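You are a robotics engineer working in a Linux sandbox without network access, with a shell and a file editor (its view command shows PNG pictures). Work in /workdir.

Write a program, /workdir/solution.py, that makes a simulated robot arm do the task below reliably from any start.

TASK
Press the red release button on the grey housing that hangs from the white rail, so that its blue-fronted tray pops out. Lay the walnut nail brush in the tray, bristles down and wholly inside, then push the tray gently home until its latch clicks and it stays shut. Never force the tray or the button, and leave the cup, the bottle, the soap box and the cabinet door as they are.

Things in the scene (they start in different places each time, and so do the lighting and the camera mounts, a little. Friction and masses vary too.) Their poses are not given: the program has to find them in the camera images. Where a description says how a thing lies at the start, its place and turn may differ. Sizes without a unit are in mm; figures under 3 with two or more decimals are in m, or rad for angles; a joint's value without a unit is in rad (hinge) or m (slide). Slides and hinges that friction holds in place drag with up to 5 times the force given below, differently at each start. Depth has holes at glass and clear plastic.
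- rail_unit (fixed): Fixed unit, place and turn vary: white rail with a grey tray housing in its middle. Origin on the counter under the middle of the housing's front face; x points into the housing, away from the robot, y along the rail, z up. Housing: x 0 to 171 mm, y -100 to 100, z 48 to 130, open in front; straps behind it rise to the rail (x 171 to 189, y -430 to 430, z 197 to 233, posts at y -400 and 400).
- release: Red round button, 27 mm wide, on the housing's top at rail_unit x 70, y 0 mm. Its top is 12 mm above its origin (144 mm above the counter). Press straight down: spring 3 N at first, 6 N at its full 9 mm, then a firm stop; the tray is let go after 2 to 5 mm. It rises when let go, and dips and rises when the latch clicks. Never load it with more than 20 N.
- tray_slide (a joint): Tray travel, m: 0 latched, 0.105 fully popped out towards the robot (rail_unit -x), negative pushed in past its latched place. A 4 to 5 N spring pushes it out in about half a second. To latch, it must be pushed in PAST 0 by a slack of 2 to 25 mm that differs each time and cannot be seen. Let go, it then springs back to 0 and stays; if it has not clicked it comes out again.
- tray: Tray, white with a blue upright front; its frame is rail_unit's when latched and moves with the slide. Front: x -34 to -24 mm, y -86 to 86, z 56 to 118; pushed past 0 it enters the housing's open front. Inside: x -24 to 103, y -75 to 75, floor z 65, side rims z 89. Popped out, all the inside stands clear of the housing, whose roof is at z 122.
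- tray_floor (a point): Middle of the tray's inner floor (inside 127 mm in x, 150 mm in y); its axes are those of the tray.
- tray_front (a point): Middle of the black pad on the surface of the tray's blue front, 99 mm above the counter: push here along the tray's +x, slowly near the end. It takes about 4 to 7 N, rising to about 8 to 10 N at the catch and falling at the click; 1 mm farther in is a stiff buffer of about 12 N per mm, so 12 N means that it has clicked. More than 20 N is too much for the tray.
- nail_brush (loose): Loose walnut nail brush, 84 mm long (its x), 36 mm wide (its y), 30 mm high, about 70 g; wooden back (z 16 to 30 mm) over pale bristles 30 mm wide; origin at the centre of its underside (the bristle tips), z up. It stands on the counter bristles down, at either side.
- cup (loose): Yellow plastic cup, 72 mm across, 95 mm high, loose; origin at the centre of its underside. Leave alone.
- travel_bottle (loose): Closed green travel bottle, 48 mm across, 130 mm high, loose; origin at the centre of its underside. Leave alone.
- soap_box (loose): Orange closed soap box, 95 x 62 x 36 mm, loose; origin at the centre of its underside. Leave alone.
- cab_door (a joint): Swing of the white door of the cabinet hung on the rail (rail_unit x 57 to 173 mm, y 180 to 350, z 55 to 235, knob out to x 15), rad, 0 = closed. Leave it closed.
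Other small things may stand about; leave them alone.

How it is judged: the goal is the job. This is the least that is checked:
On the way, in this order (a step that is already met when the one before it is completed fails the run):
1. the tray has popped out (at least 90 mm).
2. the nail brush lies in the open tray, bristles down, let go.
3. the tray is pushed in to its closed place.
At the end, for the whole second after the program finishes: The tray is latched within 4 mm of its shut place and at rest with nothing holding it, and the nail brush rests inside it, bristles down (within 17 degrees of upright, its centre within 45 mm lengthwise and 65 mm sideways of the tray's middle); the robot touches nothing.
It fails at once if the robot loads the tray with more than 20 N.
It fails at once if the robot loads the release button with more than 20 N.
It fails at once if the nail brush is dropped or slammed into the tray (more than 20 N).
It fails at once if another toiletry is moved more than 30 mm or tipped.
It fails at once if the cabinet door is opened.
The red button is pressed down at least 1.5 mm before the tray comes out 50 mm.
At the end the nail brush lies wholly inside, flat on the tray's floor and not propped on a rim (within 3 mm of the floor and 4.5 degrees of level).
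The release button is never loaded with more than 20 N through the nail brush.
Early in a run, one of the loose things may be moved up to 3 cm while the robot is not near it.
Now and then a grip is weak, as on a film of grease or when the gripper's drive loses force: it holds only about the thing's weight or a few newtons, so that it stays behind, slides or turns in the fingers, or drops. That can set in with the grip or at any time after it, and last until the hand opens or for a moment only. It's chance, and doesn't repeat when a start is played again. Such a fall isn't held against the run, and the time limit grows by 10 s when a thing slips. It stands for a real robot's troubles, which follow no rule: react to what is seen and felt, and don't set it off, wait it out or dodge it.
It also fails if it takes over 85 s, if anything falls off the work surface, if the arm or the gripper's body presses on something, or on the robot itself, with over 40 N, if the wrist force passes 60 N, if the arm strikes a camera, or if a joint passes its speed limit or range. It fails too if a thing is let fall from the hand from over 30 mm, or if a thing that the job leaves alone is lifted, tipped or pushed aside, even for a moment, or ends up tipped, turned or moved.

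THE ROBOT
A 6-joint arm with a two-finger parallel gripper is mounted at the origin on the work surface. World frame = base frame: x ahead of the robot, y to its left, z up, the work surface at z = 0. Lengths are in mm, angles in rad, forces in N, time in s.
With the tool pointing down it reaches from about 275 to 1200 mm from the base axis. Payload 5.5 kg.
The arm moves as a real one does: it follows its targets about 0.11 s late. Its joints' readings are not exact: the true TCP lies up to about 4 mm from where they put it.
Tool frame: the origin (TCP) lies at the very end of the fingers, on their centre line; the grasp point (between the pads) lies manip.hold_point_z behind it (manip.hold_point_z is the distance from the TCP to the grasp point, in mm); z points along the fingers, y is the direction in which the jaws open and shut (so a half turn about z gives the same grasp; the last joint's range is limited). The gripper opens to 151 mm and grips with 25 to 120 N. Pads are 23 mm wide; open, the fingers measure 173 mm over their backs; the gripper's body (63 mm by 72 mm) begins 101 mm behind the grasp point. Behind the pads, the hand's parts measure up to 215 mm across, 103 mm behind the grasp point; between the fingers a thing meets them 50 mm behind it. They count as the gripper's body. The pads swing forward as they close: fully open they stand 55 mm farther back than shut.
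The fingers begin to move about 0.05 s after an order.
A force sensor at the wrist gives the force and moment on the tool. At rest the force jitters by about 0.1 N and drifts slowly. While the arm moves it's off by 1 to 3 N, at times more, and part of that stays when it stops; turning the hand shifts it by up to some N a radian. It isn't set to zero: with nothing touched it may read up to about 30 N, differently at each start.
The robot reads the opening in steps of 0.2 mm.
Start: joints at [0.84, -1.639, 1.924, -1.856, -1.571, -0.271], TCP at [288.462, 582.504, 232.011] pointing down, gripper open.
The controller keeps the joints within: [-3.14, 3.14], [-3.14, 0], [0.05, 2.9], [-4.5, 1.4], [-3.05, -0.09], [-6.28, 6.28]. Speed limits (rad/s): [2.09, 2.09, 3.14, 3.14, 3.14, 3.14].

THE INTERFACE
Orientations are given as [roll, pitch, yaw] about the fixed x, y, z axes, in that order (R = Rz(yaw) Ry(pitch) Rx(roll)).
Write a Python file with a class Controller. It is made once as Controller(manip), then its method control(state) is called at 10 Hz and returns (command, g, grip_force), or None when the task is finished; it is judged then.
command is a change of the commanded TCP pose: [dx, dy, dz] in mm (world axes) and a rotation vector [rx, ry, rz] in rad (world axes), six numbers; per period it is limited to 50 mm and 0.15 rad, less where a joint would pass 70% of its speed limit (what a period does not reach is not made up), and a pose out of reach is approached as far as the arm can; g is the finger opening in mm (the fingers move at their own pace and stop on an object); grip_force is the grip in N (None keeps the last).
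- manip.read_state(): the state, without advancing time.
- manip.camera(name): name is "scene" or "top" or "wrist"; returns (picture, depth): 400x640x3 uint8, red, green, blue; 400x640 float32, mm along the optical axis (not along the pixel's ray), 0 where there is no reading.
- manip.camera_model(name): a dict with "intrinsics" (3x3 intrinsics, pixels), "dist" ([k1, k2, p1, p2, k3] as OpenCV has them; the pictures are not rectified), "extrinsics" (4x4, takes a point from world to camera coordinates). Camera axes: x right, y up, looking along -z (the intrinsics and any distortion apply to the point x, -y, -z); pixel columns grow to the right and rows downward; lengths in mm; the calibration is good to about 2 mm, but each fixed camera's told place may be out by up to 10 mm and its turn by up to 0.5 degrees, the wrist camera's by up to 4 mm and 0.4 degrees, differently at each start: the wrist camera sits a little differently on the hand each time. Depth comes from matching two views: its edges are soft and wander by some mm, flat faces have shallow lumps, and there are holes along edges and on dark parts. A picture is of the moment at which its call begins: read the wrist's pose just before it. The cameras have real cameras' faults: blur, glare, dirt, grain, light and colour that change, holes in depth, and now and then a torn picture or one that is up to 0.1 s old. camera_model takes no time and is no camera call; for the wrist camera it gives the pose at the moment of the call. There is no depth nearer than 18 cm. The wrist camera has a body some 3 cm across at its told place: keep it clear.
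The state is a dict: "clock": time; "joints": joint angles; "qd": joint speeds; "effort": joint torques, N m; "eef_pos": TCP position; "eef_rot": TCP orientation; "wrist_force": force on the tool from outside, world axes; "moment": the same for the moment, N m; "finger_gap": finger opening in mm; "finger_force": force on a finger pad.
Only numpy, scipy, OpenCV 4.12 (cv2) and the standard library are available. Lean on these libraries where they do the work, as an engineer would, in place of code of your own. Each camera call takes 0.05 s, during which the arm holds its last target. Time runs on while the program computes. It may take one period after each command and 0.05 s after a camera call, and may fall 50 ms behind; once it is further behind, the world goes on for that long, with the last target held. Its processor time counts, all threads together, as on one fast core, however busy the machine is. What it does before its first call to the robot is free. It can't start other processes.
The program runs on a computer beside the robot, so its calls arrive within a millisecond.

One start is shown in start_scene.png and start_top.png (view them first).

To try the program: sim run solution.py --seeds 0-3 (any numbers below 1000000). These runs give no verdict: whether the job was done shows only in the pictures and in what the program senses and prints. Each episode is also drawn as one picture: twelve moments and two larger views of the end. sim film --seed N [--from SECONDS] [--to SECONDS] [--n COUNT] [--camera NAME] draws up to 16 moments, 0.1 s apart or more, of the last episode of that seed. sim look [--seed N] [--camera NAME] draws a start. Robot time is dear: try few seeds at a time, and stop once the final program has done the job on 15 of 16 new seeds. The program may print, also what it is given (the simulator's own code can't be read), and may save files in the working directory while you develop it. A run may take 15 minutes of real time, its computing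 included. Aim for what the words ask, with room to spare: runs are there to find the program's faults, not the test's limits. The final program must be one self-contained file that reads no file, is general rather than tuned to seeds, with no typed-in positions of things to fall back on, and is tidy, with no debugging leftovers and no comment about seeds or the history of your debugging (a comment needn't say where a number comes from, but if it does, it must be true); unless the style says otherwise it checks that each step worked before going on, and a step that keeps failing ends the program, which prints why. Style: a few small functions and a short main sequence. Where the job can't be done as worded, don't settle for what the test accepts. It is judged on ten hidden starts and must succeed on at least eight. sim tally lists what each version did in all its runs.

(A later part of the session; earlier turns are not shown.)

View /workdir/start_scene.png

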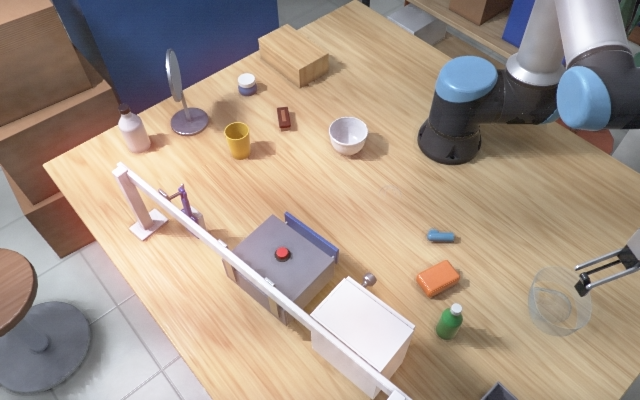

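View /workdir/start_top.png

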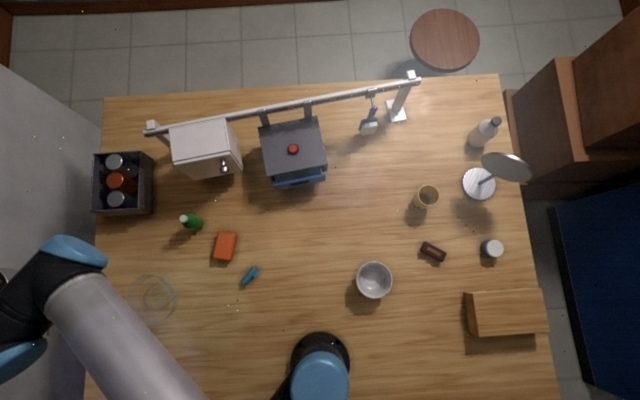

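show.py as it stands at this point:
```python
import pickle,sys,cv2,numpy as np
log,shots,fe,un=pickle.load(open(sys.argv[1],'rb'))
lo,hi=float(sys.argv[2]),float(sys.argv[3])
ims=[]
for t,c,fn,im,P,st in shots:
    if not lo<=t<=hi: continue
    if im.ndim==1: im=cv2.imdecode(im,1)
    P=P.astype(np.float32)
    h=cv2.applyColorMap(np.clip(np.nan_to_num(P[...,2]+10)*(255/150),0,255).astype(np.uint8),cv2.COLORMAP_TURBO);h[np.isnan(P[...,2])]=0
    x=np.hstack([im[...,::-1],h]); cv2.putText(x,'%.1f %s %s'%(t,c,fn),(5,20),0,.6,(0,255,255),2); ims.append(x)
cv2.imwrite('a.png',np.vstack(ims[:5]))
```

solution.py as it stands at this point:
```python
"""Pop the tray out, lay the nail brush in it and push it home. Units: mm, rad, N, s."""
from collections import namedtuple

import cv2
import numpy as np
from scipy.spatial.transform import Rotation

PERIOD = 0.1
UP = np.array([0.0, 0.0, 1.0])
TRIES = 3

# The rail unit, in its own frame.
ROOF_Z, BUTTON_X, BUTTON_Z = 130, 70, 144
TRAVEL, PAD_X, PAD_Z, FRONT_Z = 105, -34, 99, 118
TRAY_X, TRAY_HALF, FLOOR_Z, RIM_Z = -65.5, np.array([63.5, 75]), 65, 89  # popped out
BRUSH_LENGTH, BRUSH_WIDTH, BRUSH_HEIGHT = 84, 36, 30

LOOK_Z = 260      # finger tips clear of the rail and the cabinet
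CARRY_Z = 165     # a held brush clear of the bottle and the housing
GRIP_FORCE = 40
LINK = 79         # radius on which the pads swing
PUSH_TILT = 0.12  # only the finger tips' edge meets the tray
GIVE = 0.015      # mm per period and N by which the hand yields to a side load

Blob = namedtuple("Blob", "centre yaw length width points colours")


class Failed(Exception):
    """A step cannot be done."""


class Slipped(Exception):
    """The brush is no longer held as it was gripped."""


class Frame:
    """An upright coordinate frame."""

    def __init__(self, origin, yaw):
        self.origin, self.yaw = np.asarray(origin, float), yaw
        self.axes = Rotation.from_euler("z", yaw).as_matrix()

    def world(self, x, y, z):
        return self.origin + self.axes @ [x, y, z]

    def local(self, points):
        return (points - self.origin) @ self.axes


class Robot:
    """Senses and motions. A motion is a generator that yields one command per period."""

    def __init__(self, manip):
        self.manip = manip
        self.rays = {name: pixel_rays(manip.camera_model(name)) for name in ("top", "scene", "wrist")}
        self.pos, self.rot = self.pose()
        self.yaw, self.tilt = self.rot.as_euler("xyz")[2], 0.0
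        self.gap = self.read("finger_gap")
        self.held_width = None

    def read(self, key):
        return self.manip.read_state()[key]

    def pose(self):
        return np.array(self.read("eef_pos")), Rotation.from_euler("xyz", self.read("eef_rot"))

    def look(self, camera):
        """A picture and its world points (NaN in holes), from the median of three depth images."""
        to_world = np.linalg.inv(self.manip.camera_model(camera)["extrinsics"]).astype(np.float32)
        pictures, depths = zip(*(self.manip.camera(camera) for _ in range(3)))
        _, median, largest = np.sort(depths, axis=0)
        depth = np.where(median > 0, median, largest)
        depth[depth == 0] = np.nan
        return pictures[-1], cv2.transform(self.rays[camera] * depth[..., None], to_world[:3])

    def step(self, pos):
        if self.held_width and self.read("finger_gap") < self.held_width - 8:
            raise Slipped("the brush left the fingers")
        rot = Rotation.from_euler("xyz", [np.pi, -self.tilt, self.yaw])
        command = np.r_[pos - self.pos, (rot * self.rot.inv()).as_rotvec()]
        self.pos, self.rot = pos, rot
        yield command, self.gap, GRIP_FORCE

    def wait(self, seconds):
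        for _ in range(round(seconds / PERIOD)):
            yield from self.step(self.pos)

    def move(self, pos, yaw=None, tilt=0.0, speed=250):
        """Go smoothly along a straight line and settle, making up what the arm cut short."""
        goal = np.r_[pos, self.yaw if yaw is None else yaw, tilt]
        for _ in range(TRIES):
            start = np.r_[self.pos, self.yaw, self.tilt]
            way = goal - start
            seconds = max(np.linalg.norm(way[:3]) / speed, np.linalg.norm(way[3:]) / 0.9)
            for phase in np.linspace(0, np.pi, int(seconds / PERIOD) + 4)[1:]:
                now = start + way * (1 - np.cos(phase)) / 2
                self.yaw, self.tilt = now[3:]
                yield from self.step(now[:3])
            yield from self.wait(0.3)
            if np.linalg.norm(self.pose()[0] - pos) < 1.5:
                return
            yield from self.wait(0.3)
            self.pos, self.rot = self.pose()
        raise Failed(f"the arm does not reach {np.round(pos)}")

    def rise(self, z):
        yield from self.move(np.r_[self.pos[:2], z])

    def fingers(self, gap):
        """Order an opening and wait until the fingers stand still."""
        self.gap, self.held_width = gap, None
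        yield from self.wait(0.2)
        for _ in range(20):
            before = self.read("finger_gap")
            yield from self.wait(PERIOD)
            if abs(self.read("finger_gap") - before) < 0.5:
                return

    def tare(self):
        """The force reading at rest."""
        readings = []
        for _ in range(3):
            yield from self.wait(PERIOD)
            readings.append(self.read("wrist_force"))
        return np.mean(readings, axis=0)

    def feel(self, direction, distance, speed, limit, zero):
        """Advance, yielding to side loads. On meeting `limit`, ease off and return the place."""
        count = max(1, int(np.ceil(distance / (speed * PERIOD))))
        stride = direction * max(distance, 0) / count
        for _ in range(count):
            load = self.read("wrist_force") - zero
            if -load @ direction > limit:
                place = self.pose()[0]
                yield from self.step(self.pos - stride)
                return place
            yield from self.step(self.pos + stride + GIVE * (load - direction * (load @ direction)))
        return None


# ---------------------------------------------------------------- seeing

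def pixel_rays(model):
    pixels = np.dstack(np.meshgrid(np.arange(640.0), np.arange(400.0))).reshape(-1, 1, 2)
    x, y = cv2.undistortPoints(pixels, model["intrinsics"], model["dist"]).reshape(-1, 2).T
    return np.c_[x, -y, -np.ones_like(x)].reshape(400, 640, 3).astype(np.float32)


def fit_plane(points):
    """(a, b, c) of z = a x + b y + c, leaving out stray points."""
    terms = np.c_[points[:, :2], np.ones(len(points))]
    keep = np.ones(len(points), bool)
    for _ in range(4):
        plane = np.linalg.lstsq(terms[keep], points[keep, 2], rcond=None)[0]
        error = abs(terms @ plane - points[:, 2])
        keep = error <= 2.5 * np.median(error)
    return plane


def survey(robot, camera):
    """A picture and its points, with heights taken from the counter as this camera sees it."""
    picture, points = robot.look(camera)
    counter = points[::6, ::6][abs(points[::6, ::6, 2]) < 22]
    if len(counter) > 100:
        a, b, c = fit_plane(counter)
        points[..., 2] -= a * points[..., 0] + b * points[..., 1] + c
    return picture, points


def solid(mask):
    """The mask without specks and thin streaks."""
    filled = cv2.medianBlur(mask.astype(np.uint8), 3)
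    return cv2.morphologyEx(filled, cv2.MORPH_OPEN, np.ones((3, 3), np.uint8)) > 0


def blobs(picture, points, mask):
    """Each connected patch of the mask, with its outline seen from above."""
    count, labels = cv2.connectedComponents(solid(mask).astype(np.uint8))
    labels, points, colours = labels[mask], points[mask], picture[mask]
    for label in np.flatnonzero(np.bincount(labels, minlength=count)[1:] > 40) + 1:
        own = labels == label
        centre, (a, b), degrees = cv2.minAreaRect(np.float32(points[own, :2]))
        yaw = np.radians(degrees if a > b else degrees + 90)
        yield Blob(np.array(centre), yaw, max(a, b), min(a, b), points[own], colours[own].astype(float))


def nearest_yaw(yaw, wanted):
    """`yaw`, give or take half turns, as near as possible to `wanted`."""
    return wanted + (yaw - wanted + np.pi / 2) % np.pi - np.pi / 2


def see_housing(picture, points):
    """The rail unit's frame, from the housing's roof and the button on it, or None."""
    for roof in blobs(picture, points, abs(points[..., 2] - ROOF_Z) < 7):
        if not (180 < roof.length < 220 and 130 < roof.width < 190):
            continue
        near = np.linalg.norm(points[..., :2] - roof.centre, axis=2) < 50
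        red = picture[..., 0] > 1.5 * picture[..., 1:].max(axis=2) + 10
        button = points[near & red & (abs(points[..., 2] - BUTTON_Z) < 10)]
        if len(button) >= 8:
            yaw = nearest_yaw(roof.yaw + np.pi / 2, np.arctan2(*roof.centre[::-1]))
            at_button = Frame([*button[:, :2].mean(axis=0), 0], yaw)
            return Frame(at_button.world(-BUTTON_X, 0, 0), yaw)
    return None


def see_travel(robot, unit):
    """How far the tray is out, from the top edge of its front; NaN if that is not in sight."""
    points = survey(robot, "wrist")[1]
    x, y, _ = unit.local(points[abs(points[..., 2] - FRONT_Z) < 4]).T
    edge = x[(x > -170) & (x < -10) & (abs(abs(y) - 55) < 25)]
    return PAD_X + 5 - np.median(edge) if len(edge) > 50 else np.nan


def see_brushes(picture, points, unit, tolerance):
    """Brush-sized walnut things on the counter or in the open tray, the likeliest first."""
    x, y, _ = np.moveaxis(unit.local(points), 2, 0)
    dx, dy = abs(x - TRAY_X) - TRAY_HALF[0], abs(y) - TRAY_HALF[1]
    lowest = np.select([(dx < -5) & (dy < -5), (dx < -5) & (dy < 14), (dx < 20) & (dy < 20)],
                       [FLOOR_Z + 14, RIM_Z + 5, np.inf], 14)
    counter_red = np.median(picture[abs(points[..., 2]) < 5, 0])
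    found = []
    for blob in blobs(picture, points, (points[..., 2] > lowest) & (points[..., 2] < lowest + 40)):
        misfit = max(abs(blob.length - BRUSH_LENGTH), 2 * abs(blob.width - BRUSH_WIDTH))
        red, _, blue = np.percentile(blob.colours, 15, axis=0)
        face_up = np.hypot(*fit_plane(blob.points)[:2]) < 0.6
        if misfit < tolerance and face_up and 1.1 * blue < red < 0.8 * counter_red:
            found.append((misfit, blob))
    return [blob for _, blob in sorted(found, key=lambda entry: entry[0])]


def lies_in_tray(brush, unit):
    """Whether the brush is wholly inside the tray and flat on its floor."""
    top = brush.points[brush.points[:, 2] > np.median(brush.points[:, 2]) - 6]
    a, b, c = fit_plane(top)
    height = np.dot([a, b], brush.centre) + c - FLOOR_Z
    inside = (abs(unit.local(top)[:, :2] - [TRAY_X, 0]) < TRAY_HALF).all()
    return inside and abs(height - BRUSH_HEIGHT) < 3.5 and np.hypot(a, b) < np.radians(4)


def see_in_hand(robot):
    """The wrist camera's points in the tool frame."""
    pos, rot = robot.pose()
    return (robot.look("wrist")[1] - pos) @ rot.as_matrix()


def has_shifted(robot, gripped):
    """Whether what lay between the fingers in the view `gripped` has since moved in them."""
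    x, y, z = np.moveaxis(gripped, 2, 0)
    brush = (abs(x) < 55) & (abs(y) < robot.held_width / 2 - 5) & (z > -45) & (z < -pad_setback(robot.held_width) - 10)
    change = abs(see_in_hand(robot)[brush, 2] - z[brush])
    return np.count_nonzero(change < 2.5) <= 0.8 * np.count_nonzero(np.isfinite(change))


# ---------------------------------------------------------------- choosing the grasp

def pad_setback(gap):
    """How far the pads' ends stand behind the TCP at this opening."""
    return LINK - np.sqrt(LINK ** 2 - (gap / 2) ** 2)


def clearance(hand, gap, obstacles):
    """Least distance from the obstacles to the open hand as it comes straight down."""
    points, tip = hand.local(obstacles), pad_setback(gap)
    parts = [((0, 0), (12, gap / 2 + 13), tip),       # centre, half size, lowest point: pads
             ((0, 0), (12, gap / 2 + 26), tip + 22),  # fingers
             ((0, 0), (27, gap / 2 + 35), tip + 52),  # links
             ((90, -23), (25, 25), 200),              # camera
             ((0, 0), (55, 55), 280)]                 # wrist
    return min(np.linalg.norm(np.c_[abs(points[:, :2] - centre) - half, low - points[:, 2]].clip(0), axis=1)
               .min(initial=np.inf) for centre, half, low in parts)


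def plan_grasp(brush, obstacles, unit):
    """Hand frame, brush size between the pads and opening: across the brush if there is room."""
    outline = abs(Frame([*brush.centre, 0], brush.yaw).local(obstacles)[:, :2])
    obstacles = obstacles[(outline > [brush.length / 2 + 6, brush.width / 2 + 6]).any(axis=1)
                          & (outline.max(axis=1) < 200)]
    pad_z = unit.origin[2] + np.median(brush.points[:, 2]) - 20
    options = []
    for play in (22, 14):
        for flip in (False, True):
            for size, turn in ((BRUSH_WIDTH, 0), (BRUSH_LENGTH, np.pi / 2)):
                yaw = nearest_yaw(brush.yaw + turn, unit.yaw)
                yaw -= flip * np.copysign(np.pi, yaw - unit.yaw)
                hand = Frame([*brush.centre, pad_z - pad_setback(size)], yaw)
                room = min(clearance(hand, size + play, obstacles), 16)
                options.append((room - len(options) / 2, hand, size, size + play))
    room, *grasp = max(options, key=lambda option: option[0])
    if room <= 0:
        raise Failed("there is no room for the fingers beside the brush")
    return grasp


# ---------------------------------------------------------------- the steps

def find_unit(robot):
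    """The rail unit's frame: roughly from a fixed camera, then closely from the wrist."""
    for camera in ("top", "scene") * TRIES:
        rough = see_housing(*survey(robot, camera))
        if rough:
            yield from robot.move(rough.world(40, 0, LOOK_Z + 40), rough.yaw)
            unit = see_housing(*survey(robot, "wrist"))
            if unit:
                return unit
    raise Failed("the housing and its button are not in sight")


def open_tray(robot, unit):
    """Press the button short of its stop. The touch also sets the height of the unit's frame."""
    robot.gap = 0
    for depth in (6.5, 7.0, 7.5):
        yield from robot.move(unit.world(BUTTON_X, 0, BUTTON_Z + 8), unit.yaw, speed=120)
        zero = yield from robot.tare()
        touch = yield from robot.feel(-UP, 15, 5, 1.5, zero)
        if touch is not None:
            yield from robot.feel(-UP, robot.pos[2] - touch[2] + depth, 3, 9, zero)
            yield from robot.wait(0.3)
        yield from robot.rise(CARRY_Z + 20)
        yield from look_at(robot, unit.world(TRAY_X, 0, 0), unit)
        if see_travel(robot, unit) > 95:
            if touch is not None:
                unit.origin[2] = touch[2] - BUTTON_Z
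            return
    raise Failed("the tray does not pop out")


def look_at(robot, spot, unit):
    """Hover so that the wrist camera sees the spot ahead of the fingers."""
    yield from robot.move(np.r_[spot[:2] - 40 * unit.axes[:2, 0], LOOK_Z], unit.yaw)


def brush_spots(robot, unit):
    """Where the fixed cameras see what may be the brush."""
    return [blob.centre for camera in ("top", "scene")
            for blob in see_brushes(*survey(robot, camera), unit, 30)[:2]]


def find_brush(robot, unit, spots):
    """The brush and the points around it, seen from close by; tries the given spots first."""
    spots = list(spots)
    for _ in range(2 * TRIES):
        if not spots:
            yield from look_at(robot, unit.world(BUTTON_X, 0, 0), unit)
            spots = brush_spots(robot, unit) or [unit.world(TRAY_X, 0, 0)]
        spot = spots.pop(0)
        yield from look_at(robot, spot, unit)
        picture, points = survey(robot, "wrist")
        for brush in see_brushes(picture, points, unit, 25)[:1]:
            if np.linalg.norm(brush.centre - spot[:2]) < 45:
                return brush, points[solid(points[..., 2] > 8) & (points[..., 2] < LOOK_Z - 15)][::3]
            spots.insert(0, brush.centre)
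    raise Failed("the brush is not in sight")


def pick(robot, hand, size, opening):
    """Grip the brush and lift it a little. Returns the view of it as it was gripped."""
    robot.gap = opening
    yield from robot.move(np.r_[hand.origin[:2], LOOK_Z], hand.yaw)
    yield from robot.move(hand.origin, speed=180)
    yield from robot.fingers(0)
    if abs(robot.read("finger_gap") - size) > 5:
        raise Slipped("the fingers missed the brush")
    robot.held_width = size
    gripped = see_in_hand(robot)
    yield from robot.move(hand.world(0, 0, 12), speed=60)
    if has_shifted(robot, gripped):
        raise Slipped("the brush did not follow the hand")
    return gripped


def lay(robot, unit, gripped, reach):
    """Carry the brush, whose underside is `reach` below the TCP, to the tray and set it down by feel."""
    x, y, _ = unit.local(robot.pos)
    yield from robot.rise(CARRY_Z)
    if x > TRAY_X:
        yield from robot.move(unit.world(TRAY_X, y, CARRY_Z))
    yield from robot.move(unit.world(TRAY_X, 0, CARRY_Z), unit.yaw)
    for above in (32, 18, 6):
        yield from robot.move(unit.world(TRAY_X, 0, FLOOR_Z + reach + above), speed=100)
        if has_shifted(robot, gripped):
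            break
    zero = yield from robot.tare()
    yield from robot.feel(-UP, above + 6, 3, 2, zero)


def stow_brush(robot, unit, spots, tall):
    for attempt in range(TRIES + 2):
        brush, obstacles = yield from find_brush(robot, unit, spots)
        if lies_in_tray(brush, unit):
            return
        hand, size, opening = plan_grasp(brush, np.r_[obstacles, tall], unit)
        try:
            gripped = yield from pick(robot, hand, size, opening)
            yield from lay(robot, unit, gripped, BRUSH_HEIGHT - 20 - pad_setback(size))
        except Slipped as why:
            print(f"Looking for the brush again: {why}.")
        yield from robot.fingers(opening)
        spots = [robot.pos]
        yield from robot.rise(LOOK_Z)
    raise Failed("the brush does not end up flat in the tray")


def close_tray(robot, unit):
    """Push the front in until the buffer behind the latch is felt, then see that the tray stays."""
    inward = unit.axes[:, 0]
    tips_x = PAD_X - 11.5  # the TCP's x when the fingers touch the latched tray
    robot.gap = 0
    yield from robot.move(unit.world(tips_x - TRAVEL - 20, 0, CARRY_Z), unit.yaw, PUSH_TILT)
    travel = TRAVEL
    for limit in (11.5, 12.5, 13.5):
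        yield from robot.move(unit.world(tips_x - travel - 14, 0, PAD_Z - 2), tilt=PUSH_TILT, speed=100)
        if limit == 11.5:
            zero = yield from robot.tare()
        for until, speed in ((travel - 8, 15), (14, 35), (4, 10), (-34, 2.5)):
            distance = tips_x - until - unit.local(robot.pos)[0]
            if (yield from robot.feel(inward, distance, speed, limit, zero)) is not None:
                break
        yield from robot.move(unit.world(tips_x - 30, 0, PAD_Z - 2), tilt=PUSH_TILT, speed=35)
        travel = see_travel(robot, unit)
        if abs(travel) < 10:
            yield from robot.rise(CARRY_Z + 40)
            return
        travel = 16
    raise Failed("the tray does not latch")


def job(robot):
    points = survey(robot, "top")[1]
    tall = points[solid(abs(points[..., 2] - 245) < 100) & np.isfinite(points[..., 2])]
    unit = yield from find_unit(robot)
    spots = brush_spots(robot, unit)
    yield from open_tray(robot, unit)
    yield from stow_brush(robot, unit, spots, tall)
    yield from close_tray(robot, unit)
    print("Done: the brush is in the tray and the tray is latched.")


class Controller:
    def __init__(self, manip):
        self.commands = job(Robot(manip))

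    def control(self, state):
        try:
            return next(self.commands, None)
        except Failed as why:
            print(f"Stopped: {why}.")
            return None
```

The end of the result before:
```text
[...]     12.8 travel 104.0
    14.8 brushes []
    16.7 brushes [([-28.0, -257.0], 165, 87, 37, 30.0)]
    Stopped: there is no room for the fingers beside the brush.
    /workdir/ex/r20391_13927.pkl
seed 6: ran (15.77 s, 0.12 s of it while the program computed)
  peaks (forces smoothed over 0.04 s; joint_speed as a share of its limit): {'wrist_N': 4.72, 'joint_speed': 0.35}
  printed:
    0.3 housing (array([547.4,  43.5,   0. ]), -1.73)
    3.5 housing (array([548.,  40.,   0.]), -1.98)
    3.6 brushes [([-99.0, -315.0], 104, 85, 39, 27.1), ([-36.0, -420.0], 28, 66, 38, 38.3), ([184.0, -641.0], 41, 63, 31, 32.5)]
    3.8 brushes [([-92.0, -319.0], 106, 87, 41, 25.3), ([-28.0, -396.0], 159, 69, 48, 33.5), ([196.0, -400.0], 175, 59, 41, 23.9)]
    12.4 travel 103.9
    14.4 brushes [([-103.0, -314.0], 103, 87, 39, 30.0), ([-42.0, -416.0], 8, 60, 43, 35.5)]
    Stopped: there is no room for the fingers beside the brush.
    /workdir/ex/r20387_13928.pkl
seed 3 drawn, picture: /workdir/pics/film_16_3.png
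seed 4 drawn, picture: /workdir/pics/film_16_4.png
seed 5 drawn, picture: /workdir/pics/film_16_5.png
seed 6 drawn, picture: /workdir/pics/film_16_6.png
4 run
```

```bash
cd /workdir; python3 show.py ex/r20474_13925.pkl 33 37.5; mv a.png a1.png; python3 show.py ex/r20469_13926.pkl 33 42; mv a.png a2.png;  python3 show.py ex/r20391_13927.pkl 3.95 17; mv a.png a3.png; python3 show.py ex/r20387_13928.pkl 14 17; mv a.png a4.png
```

View /workdir/a1.png

View /workdir/a2.png

View /workdir/a3.png

View /workdir/a4.png

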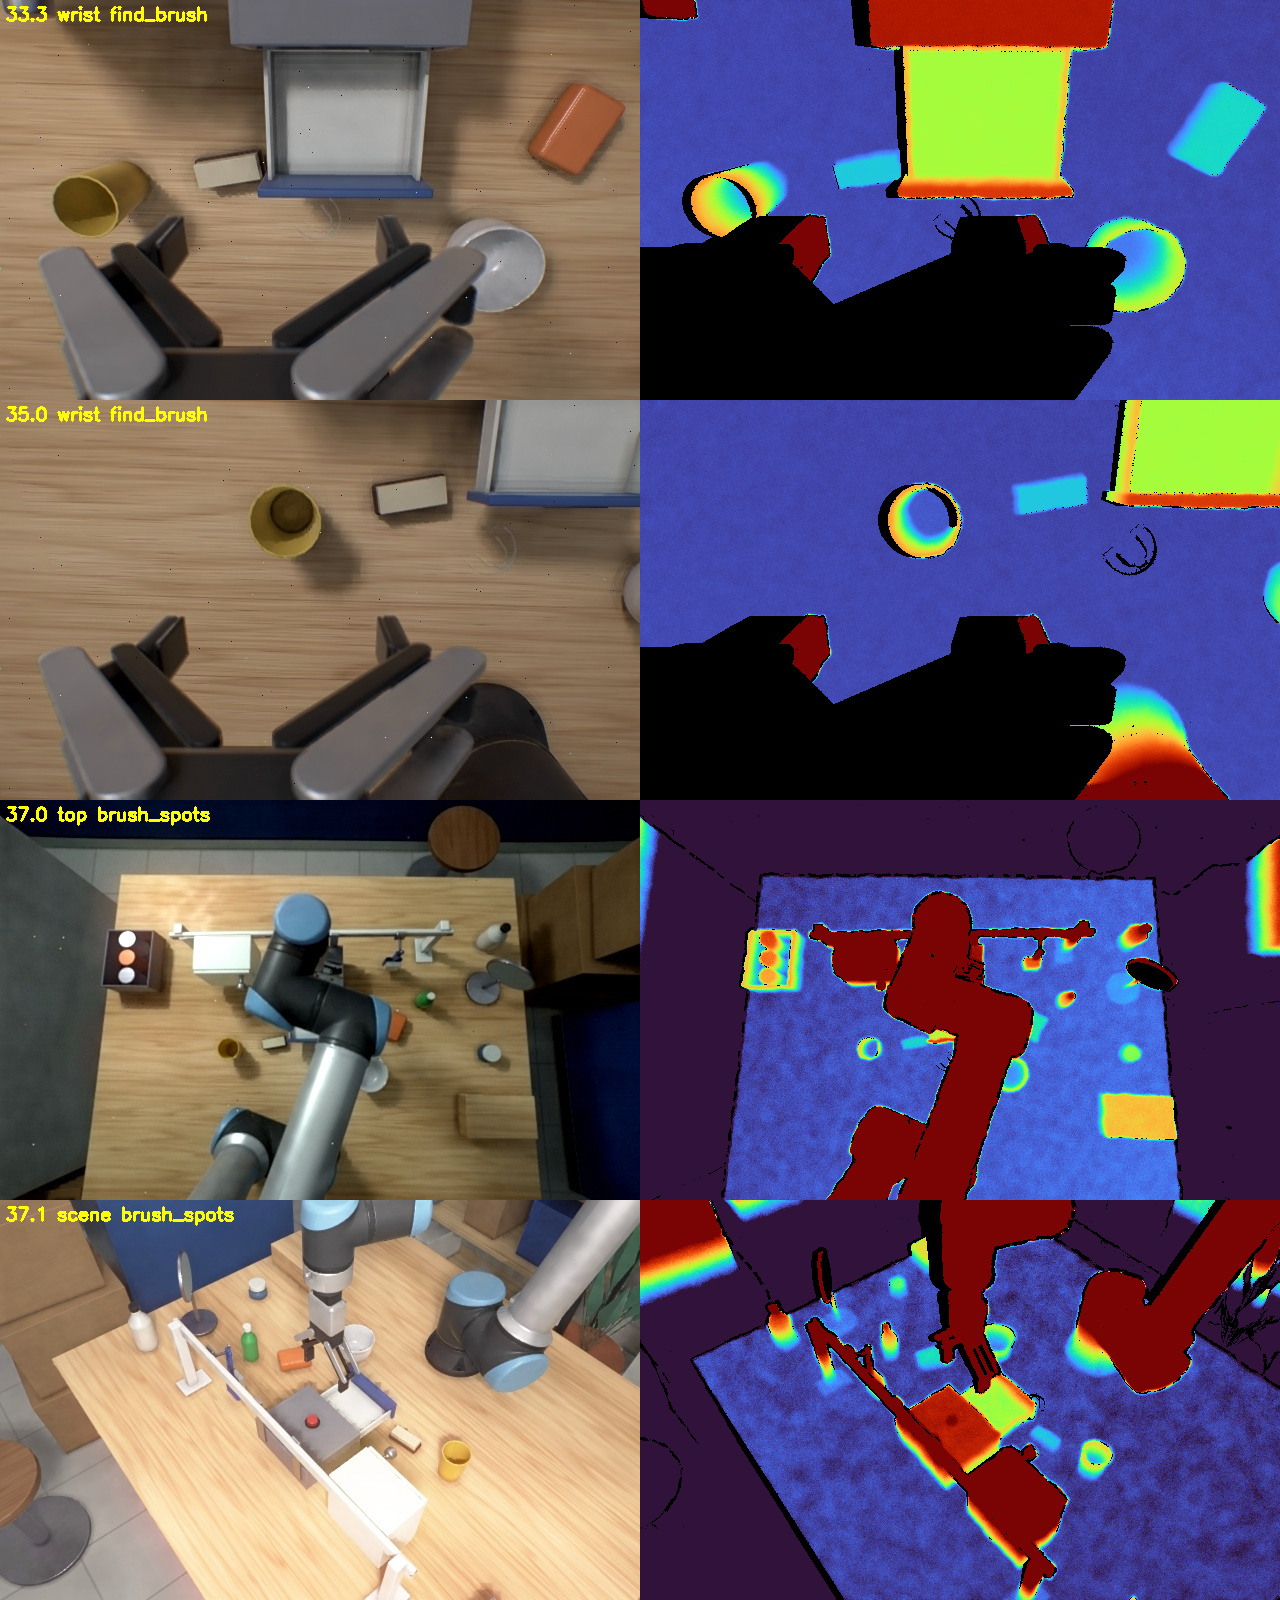

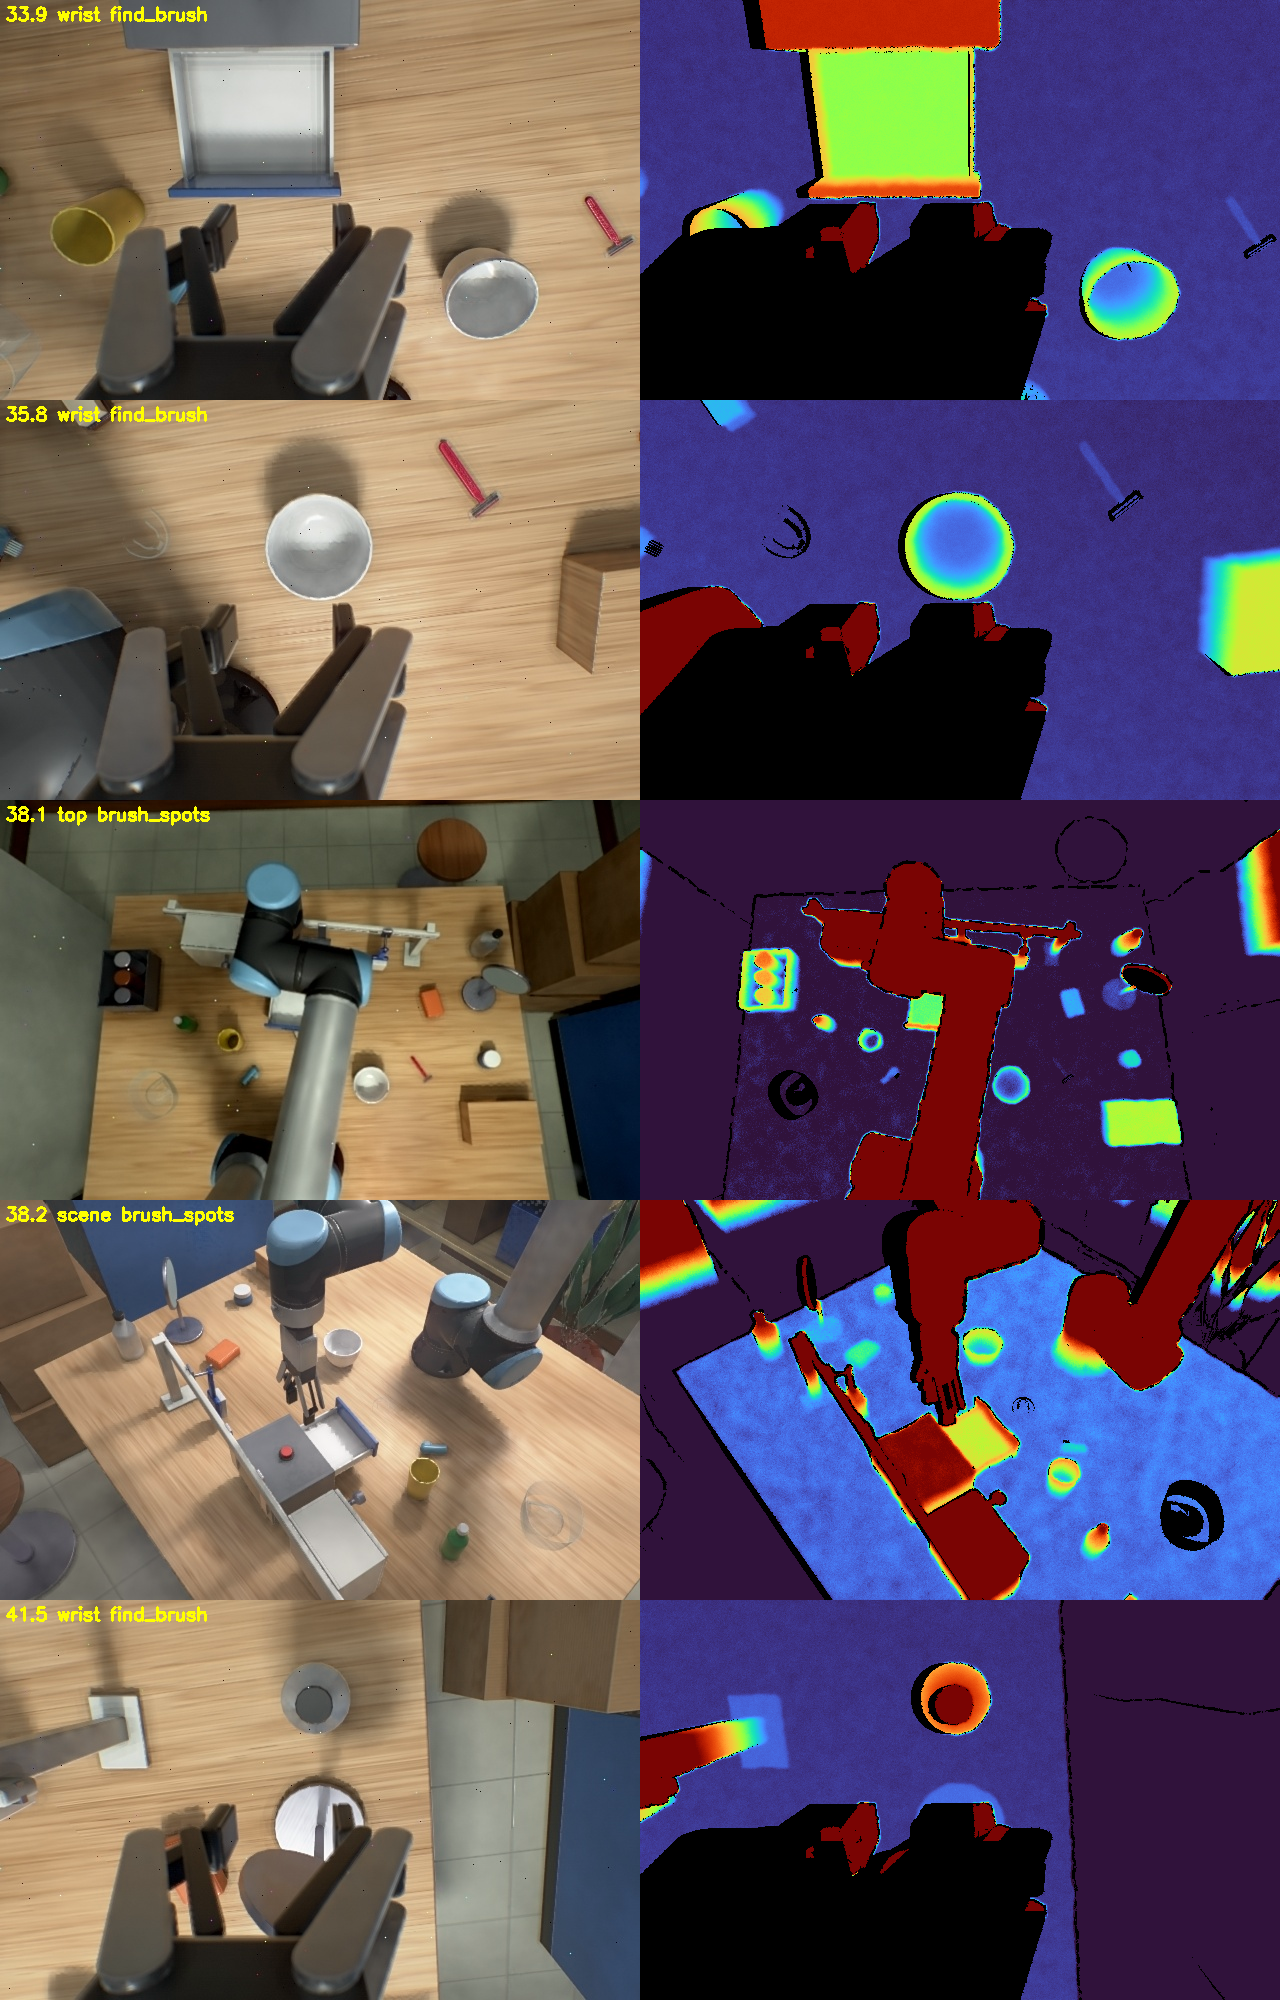

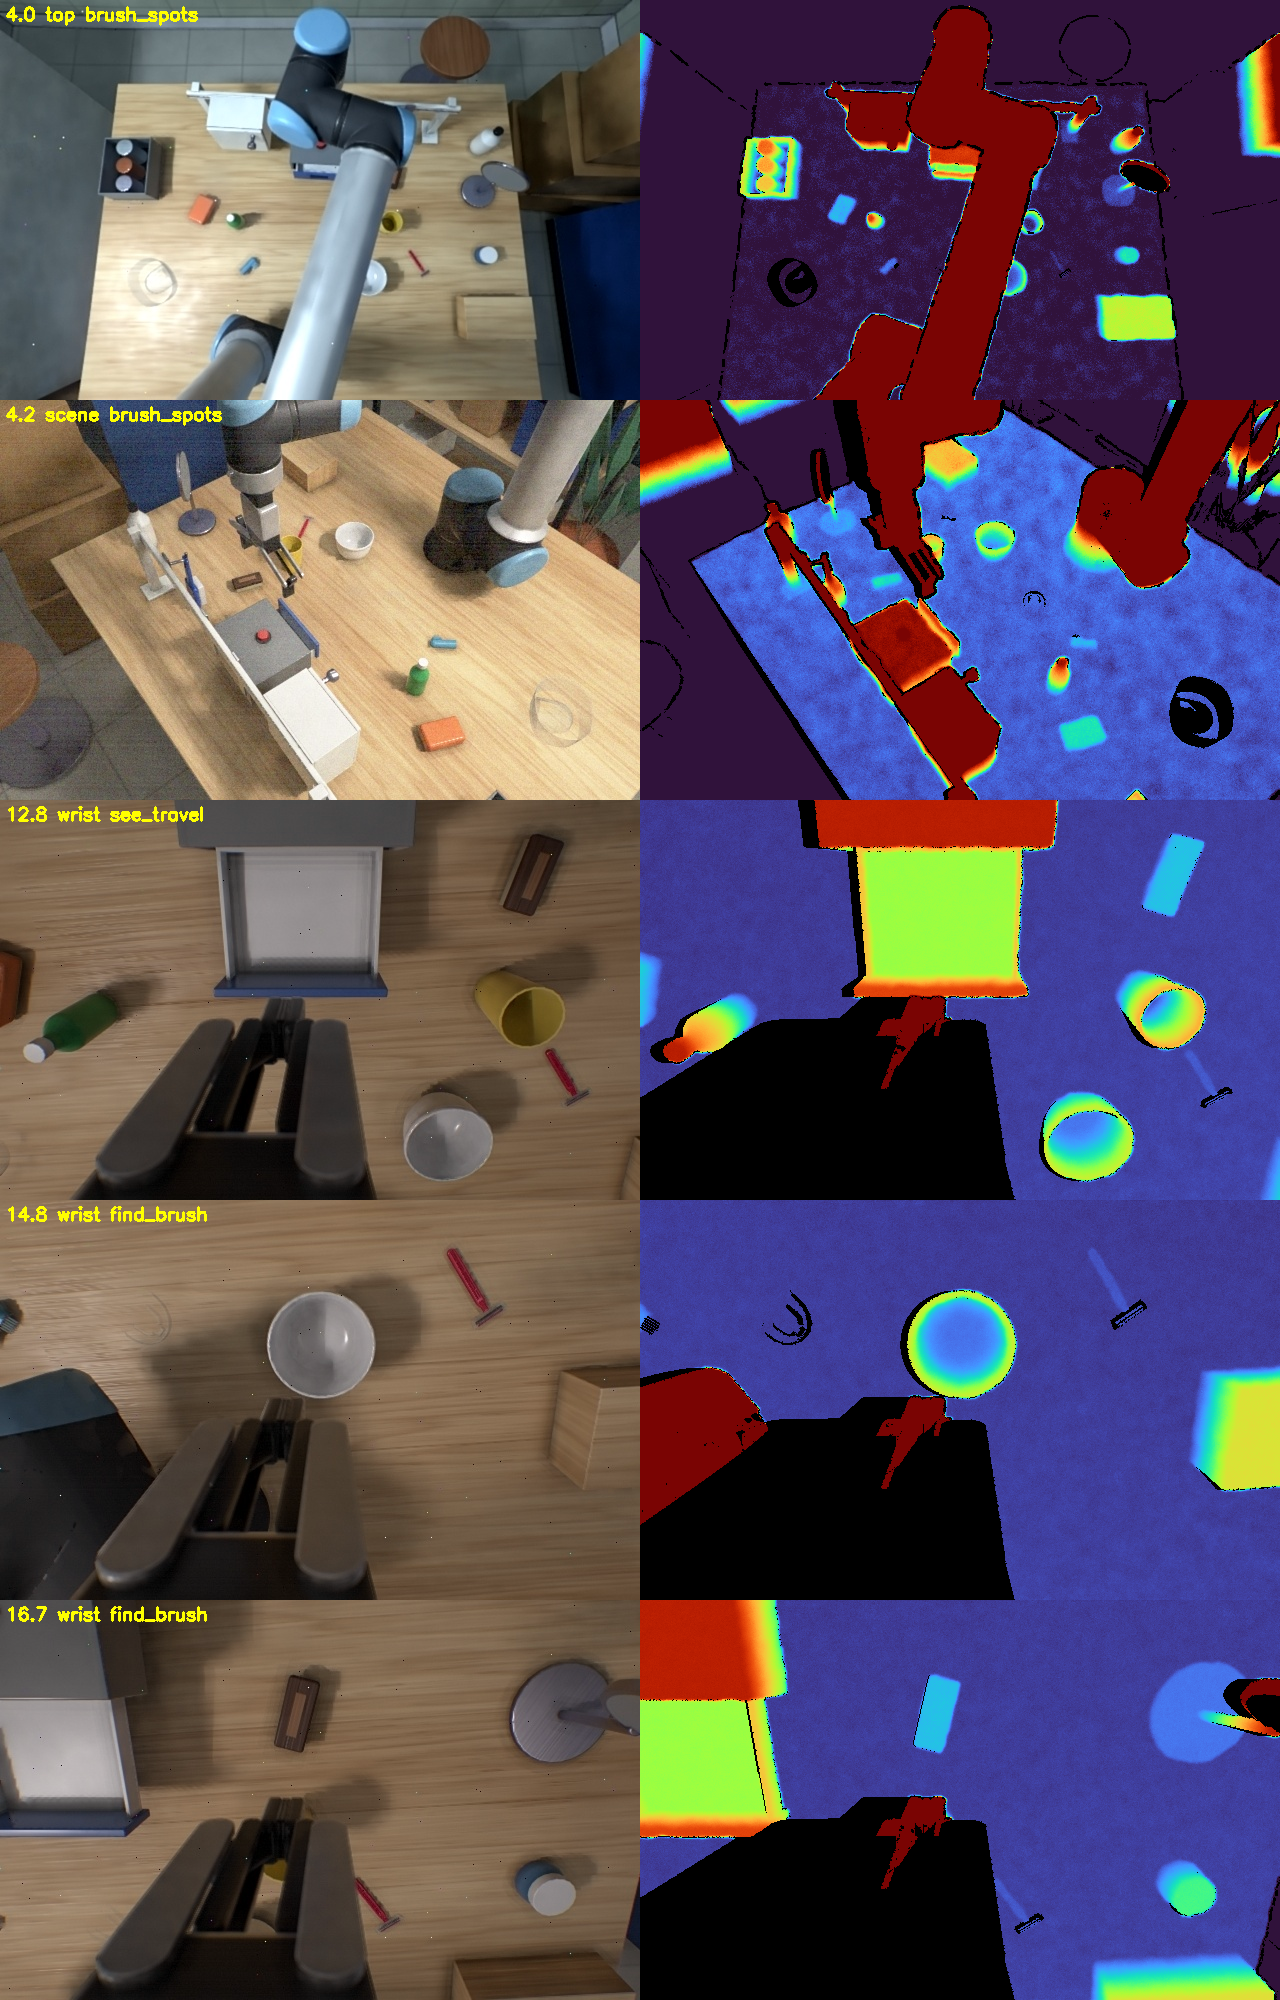

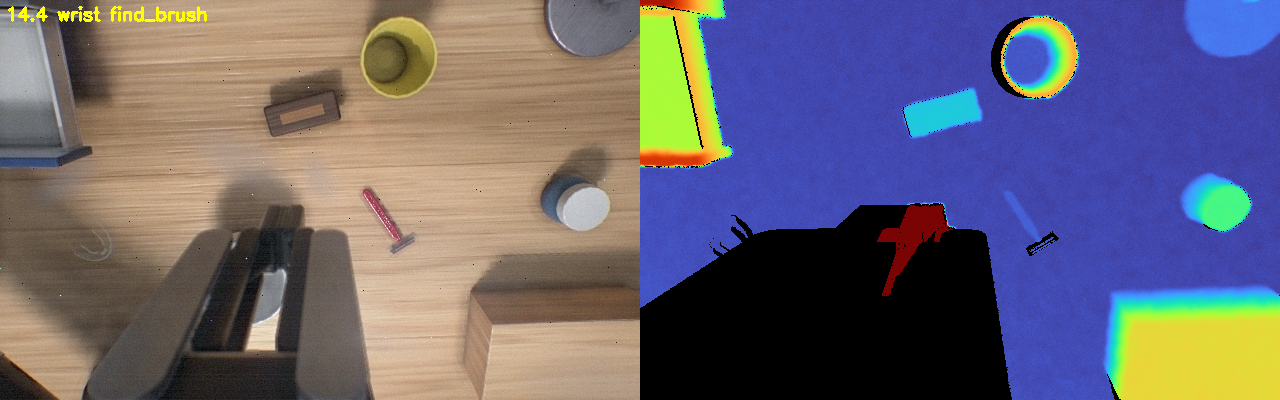

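```bash
cd /workdir; python3 - <<'E'
s=open('solution.py').read()
s=s.replace("""        face_up = np.hypot(*fit_plane(blob.points)[:2]) < 0.6
        if misfit < tolerance and face_up and 1.1 * blue < red < 0.8 * counter_red:
""","""        foot_of_a_wall = 42 < np.percentile(blob.points[:, 2], 95) < FLOOR_Z
        if misfit < tolerance and not foot_of_a_wall and blue < red < 0.8 * counter_red:
""").replace("lowest + 40","lowest + 46")
s=s.replace("return brush, points[solid(points[..., 2] > 8) & (points[..., 2] < LOOK_Z - 15)][::3]","return brush, see_obstacles(points, 8, LOOK_Z - 15)")
s=s.replace('''def lies_in_tray''','''def see_obstacles(points, low, high):
    """Points between two heights, without the blurred fringe of what is higher: the robot itself."""
    robot = cv2.dilate((points[..., 2] > high).astype(np.uint8), np.ones((15, 15), np.uint8)) > 0
    mask = (points[..., 2] > low) & ~robot
    return points[mask & solid(mask)][::3]


def lies_in_tray''')
s=s.replace('''def brush_spots(robot, unit):
    """Where the fixed cameras see what may be the brush."""
    return [blob.centre for camera in ("top", "scene")
            for blob in see_brushes(*survey(robot, camera), unit, 30)[:2]]
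''','''def brush_spots(views, unit):
    """Where the fixed cameras' views show what may be the brush."""
    return [blob.centre for view in views for blob in see_brushes(*view, unit, 30)[:2]]
''')
s=s.replace('''            yield from look_at(robot, unit.world(BUTTON_X, 0, 0), unit)
            spots = brush_spots(robot, unit) or [unit.world(TRAY_X, 0, 0)]
''','''            spots = brush_spots(overview(robot), unit) + [unit.world(TRAY_X, 0, 0)]
''')
s=s.replace('''def solid(mask)''','''def overview(robot):
    return [survey(robot, camera) for camera in ("top", "scene")]


def solid(mask)''')
s=s.replace('''    points = survey(robot, "top")[1]
    tall = points[solid(abs(points[..., 2] - 245) < 100) & np.isfinite(points[..., 2])]
    unit = yield from find_unit(robot)
    spots = brush_spots(robot, unit)
''','''    views = overview(robot)
    tall = see_obstacles(views[0][1], 145, 350)
    unit = yield from find_unit(robot)
    spots = brush_spots(views, unit)
''')
open('solution.py','w').write(s)
E
cat > t4.py <<'E'
import pickle,glob,numpy as np,cv2,solution as S
np.set_printoptions(suppress=True,legacy='1.25')
for f in sorted(glob.glob('ex/r*')):
    log,shots,fe,un=pickle.load(open(f,'rb')); unit=S.Frame(*un); print(f)
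    for t,c,fn,im,P,st in shots:
        if fn in('pick','has_shifted','see_travel'): continue
        im=cv2.imdecode(im,1);P=P.astype(np.float32)
        class R:
            def look(s,c): return im,P
        im,P=S.survey(R(),c)
        if fn=='job': tall=S.see_obstacles(P,145,350)
        bs=S.see_brushes(im,P,unit,25 if c=='wrist' else 30)
        print(' %.1f'%t,c,fn,[(unit.local(np.r_[b.centre,0])[:2].round().tolist(),round(b.length),round(b.width)) for b in bs])
        if c=='wrist' and bs and fn=='find_brush':
            cl=S.clearance; out=[]
            S.clearance=lambda *a:(out.append(round(cl(*a))),cl(*a))[1]
            try: print('    ',S.plan_grasp(bs[0],np.r_[S.see_obstacles(P,8,245),tall],unit)[1:],out)
            except Exception as e: print(e,out)
            S.clearance=cl
E
python3 t4.py
```

```text
ex/r20387_13928.pkl
 0.2 top job [([-121.0, -315.0], 88, 37)]
 0.3 top find_unit [([-121.0, -314.0], 86, 37)]
 3.5 wrist find_unit [([-103.0, -320.0], 90, 47)]
 3.6 top brush_spots [([-99.0, -315.0], 85, 39)]
 3.8 scene brush_spots [([-92.0, -319.0], 87, 41)]
 14.4 wrist find_brush [([-103.0, -314.0], 87, 39)]
     [36, 58] [43, 0, 43, 0, 43, 0, 43, 0]
ex/r20391_13927.pkl
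 0.1 top job [([1.0, -265.0], 87, 42)]
 0.3 top find_unit [([1.0, -266.0], 90, 42)]
 3.9 wrist find_unit [([-1.0, -270.0], 86, 44)]
 4.0 top brush_spots []
 4.2 scene brush_spots [([-22.0, -266.0], 84, 47)]
 14.8 wrist find_brush []
 16.7 wrist find_brush [([-28.0, -257.0], 87, 37)]
     [36, 58] [41, 60, 96, 60, 41, 64, 100, 64]
ex/r20469_13926.pkl
 0.2 top job [([18.0, -356.0], 90, 42)]
 0.3 top find_unit [([18.0, -356.0], 88, 41)]
 3.6 wrist find_unit [([42.0, -369.0], 95, 39)]
 3.8 top brush_spots [([38.0, -362.0], 91, 40)]
 3.9 scene brush_spots [([37.0, -363.0], 97, 41)]
 14.8 wrist find_brush [([39.0, -363.0], 86, 39)]
     [36, 58] [0, 6, 48, 6, 0, 5, 47, 5]
 23.0 wrist find_brush [([9.0, -394.0], 87, 39)]
     [36, 58] [9, 0, 9, 0, 10, 0, 10, 0]
 33.9 wrist find_brush []
 35.8 wrist find_brush []
 38.1 top brush_spots []
 38.2 scene brush_spots []
 41.5 wrist find_brush []
 43.0 wrist find_brush []
 44.6 wrist find_brush []
 47.9 top brush_spots []
 48.0 scene brush_spots []
 51.4 wrist find_brush []
ex/r20474_13925.pkl
 0.2 top job [([-84.0, 435.0], 88, 38)]
 0.3 top find_unit [([-82.0, 435.0], 85, 36)]
 3.6 wrist find_unit []
 3.8 top brush_spots [([-62.0, 426.0], 87, 40), ([-94.0, -298.0], 95, 33)]
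 3.9 scene brush_spots [([-62.0, 431.0], 85, 41)]
 15.0 wrist find_brush [([-62.0, 430.0], 86, 39)]
     [36, 58] [70, 65, 77, 65, 70, 69, 80, 69]
 23.4 wrist find_brush [([-46.0, 390.0], 86, 39)]
     [36, 58] [53, 37, 53, 43, 55, 37, 57, 45]
 33.3 wrist find_brush []
 35.0 wrist find_brush []
 37.0 top brush_spots []
 37.1 scene brush_spots []
 40.4 wrist find_brush []
 43.6 top brush_spots []
 43.8 scene brush_spots []
 47.0 wrist find_brush []
 50.3 top brush_spots []
 50.5 scene brush_spots []
 52.6 wrist find_brush []
 57.1 wrist find_brush []
```

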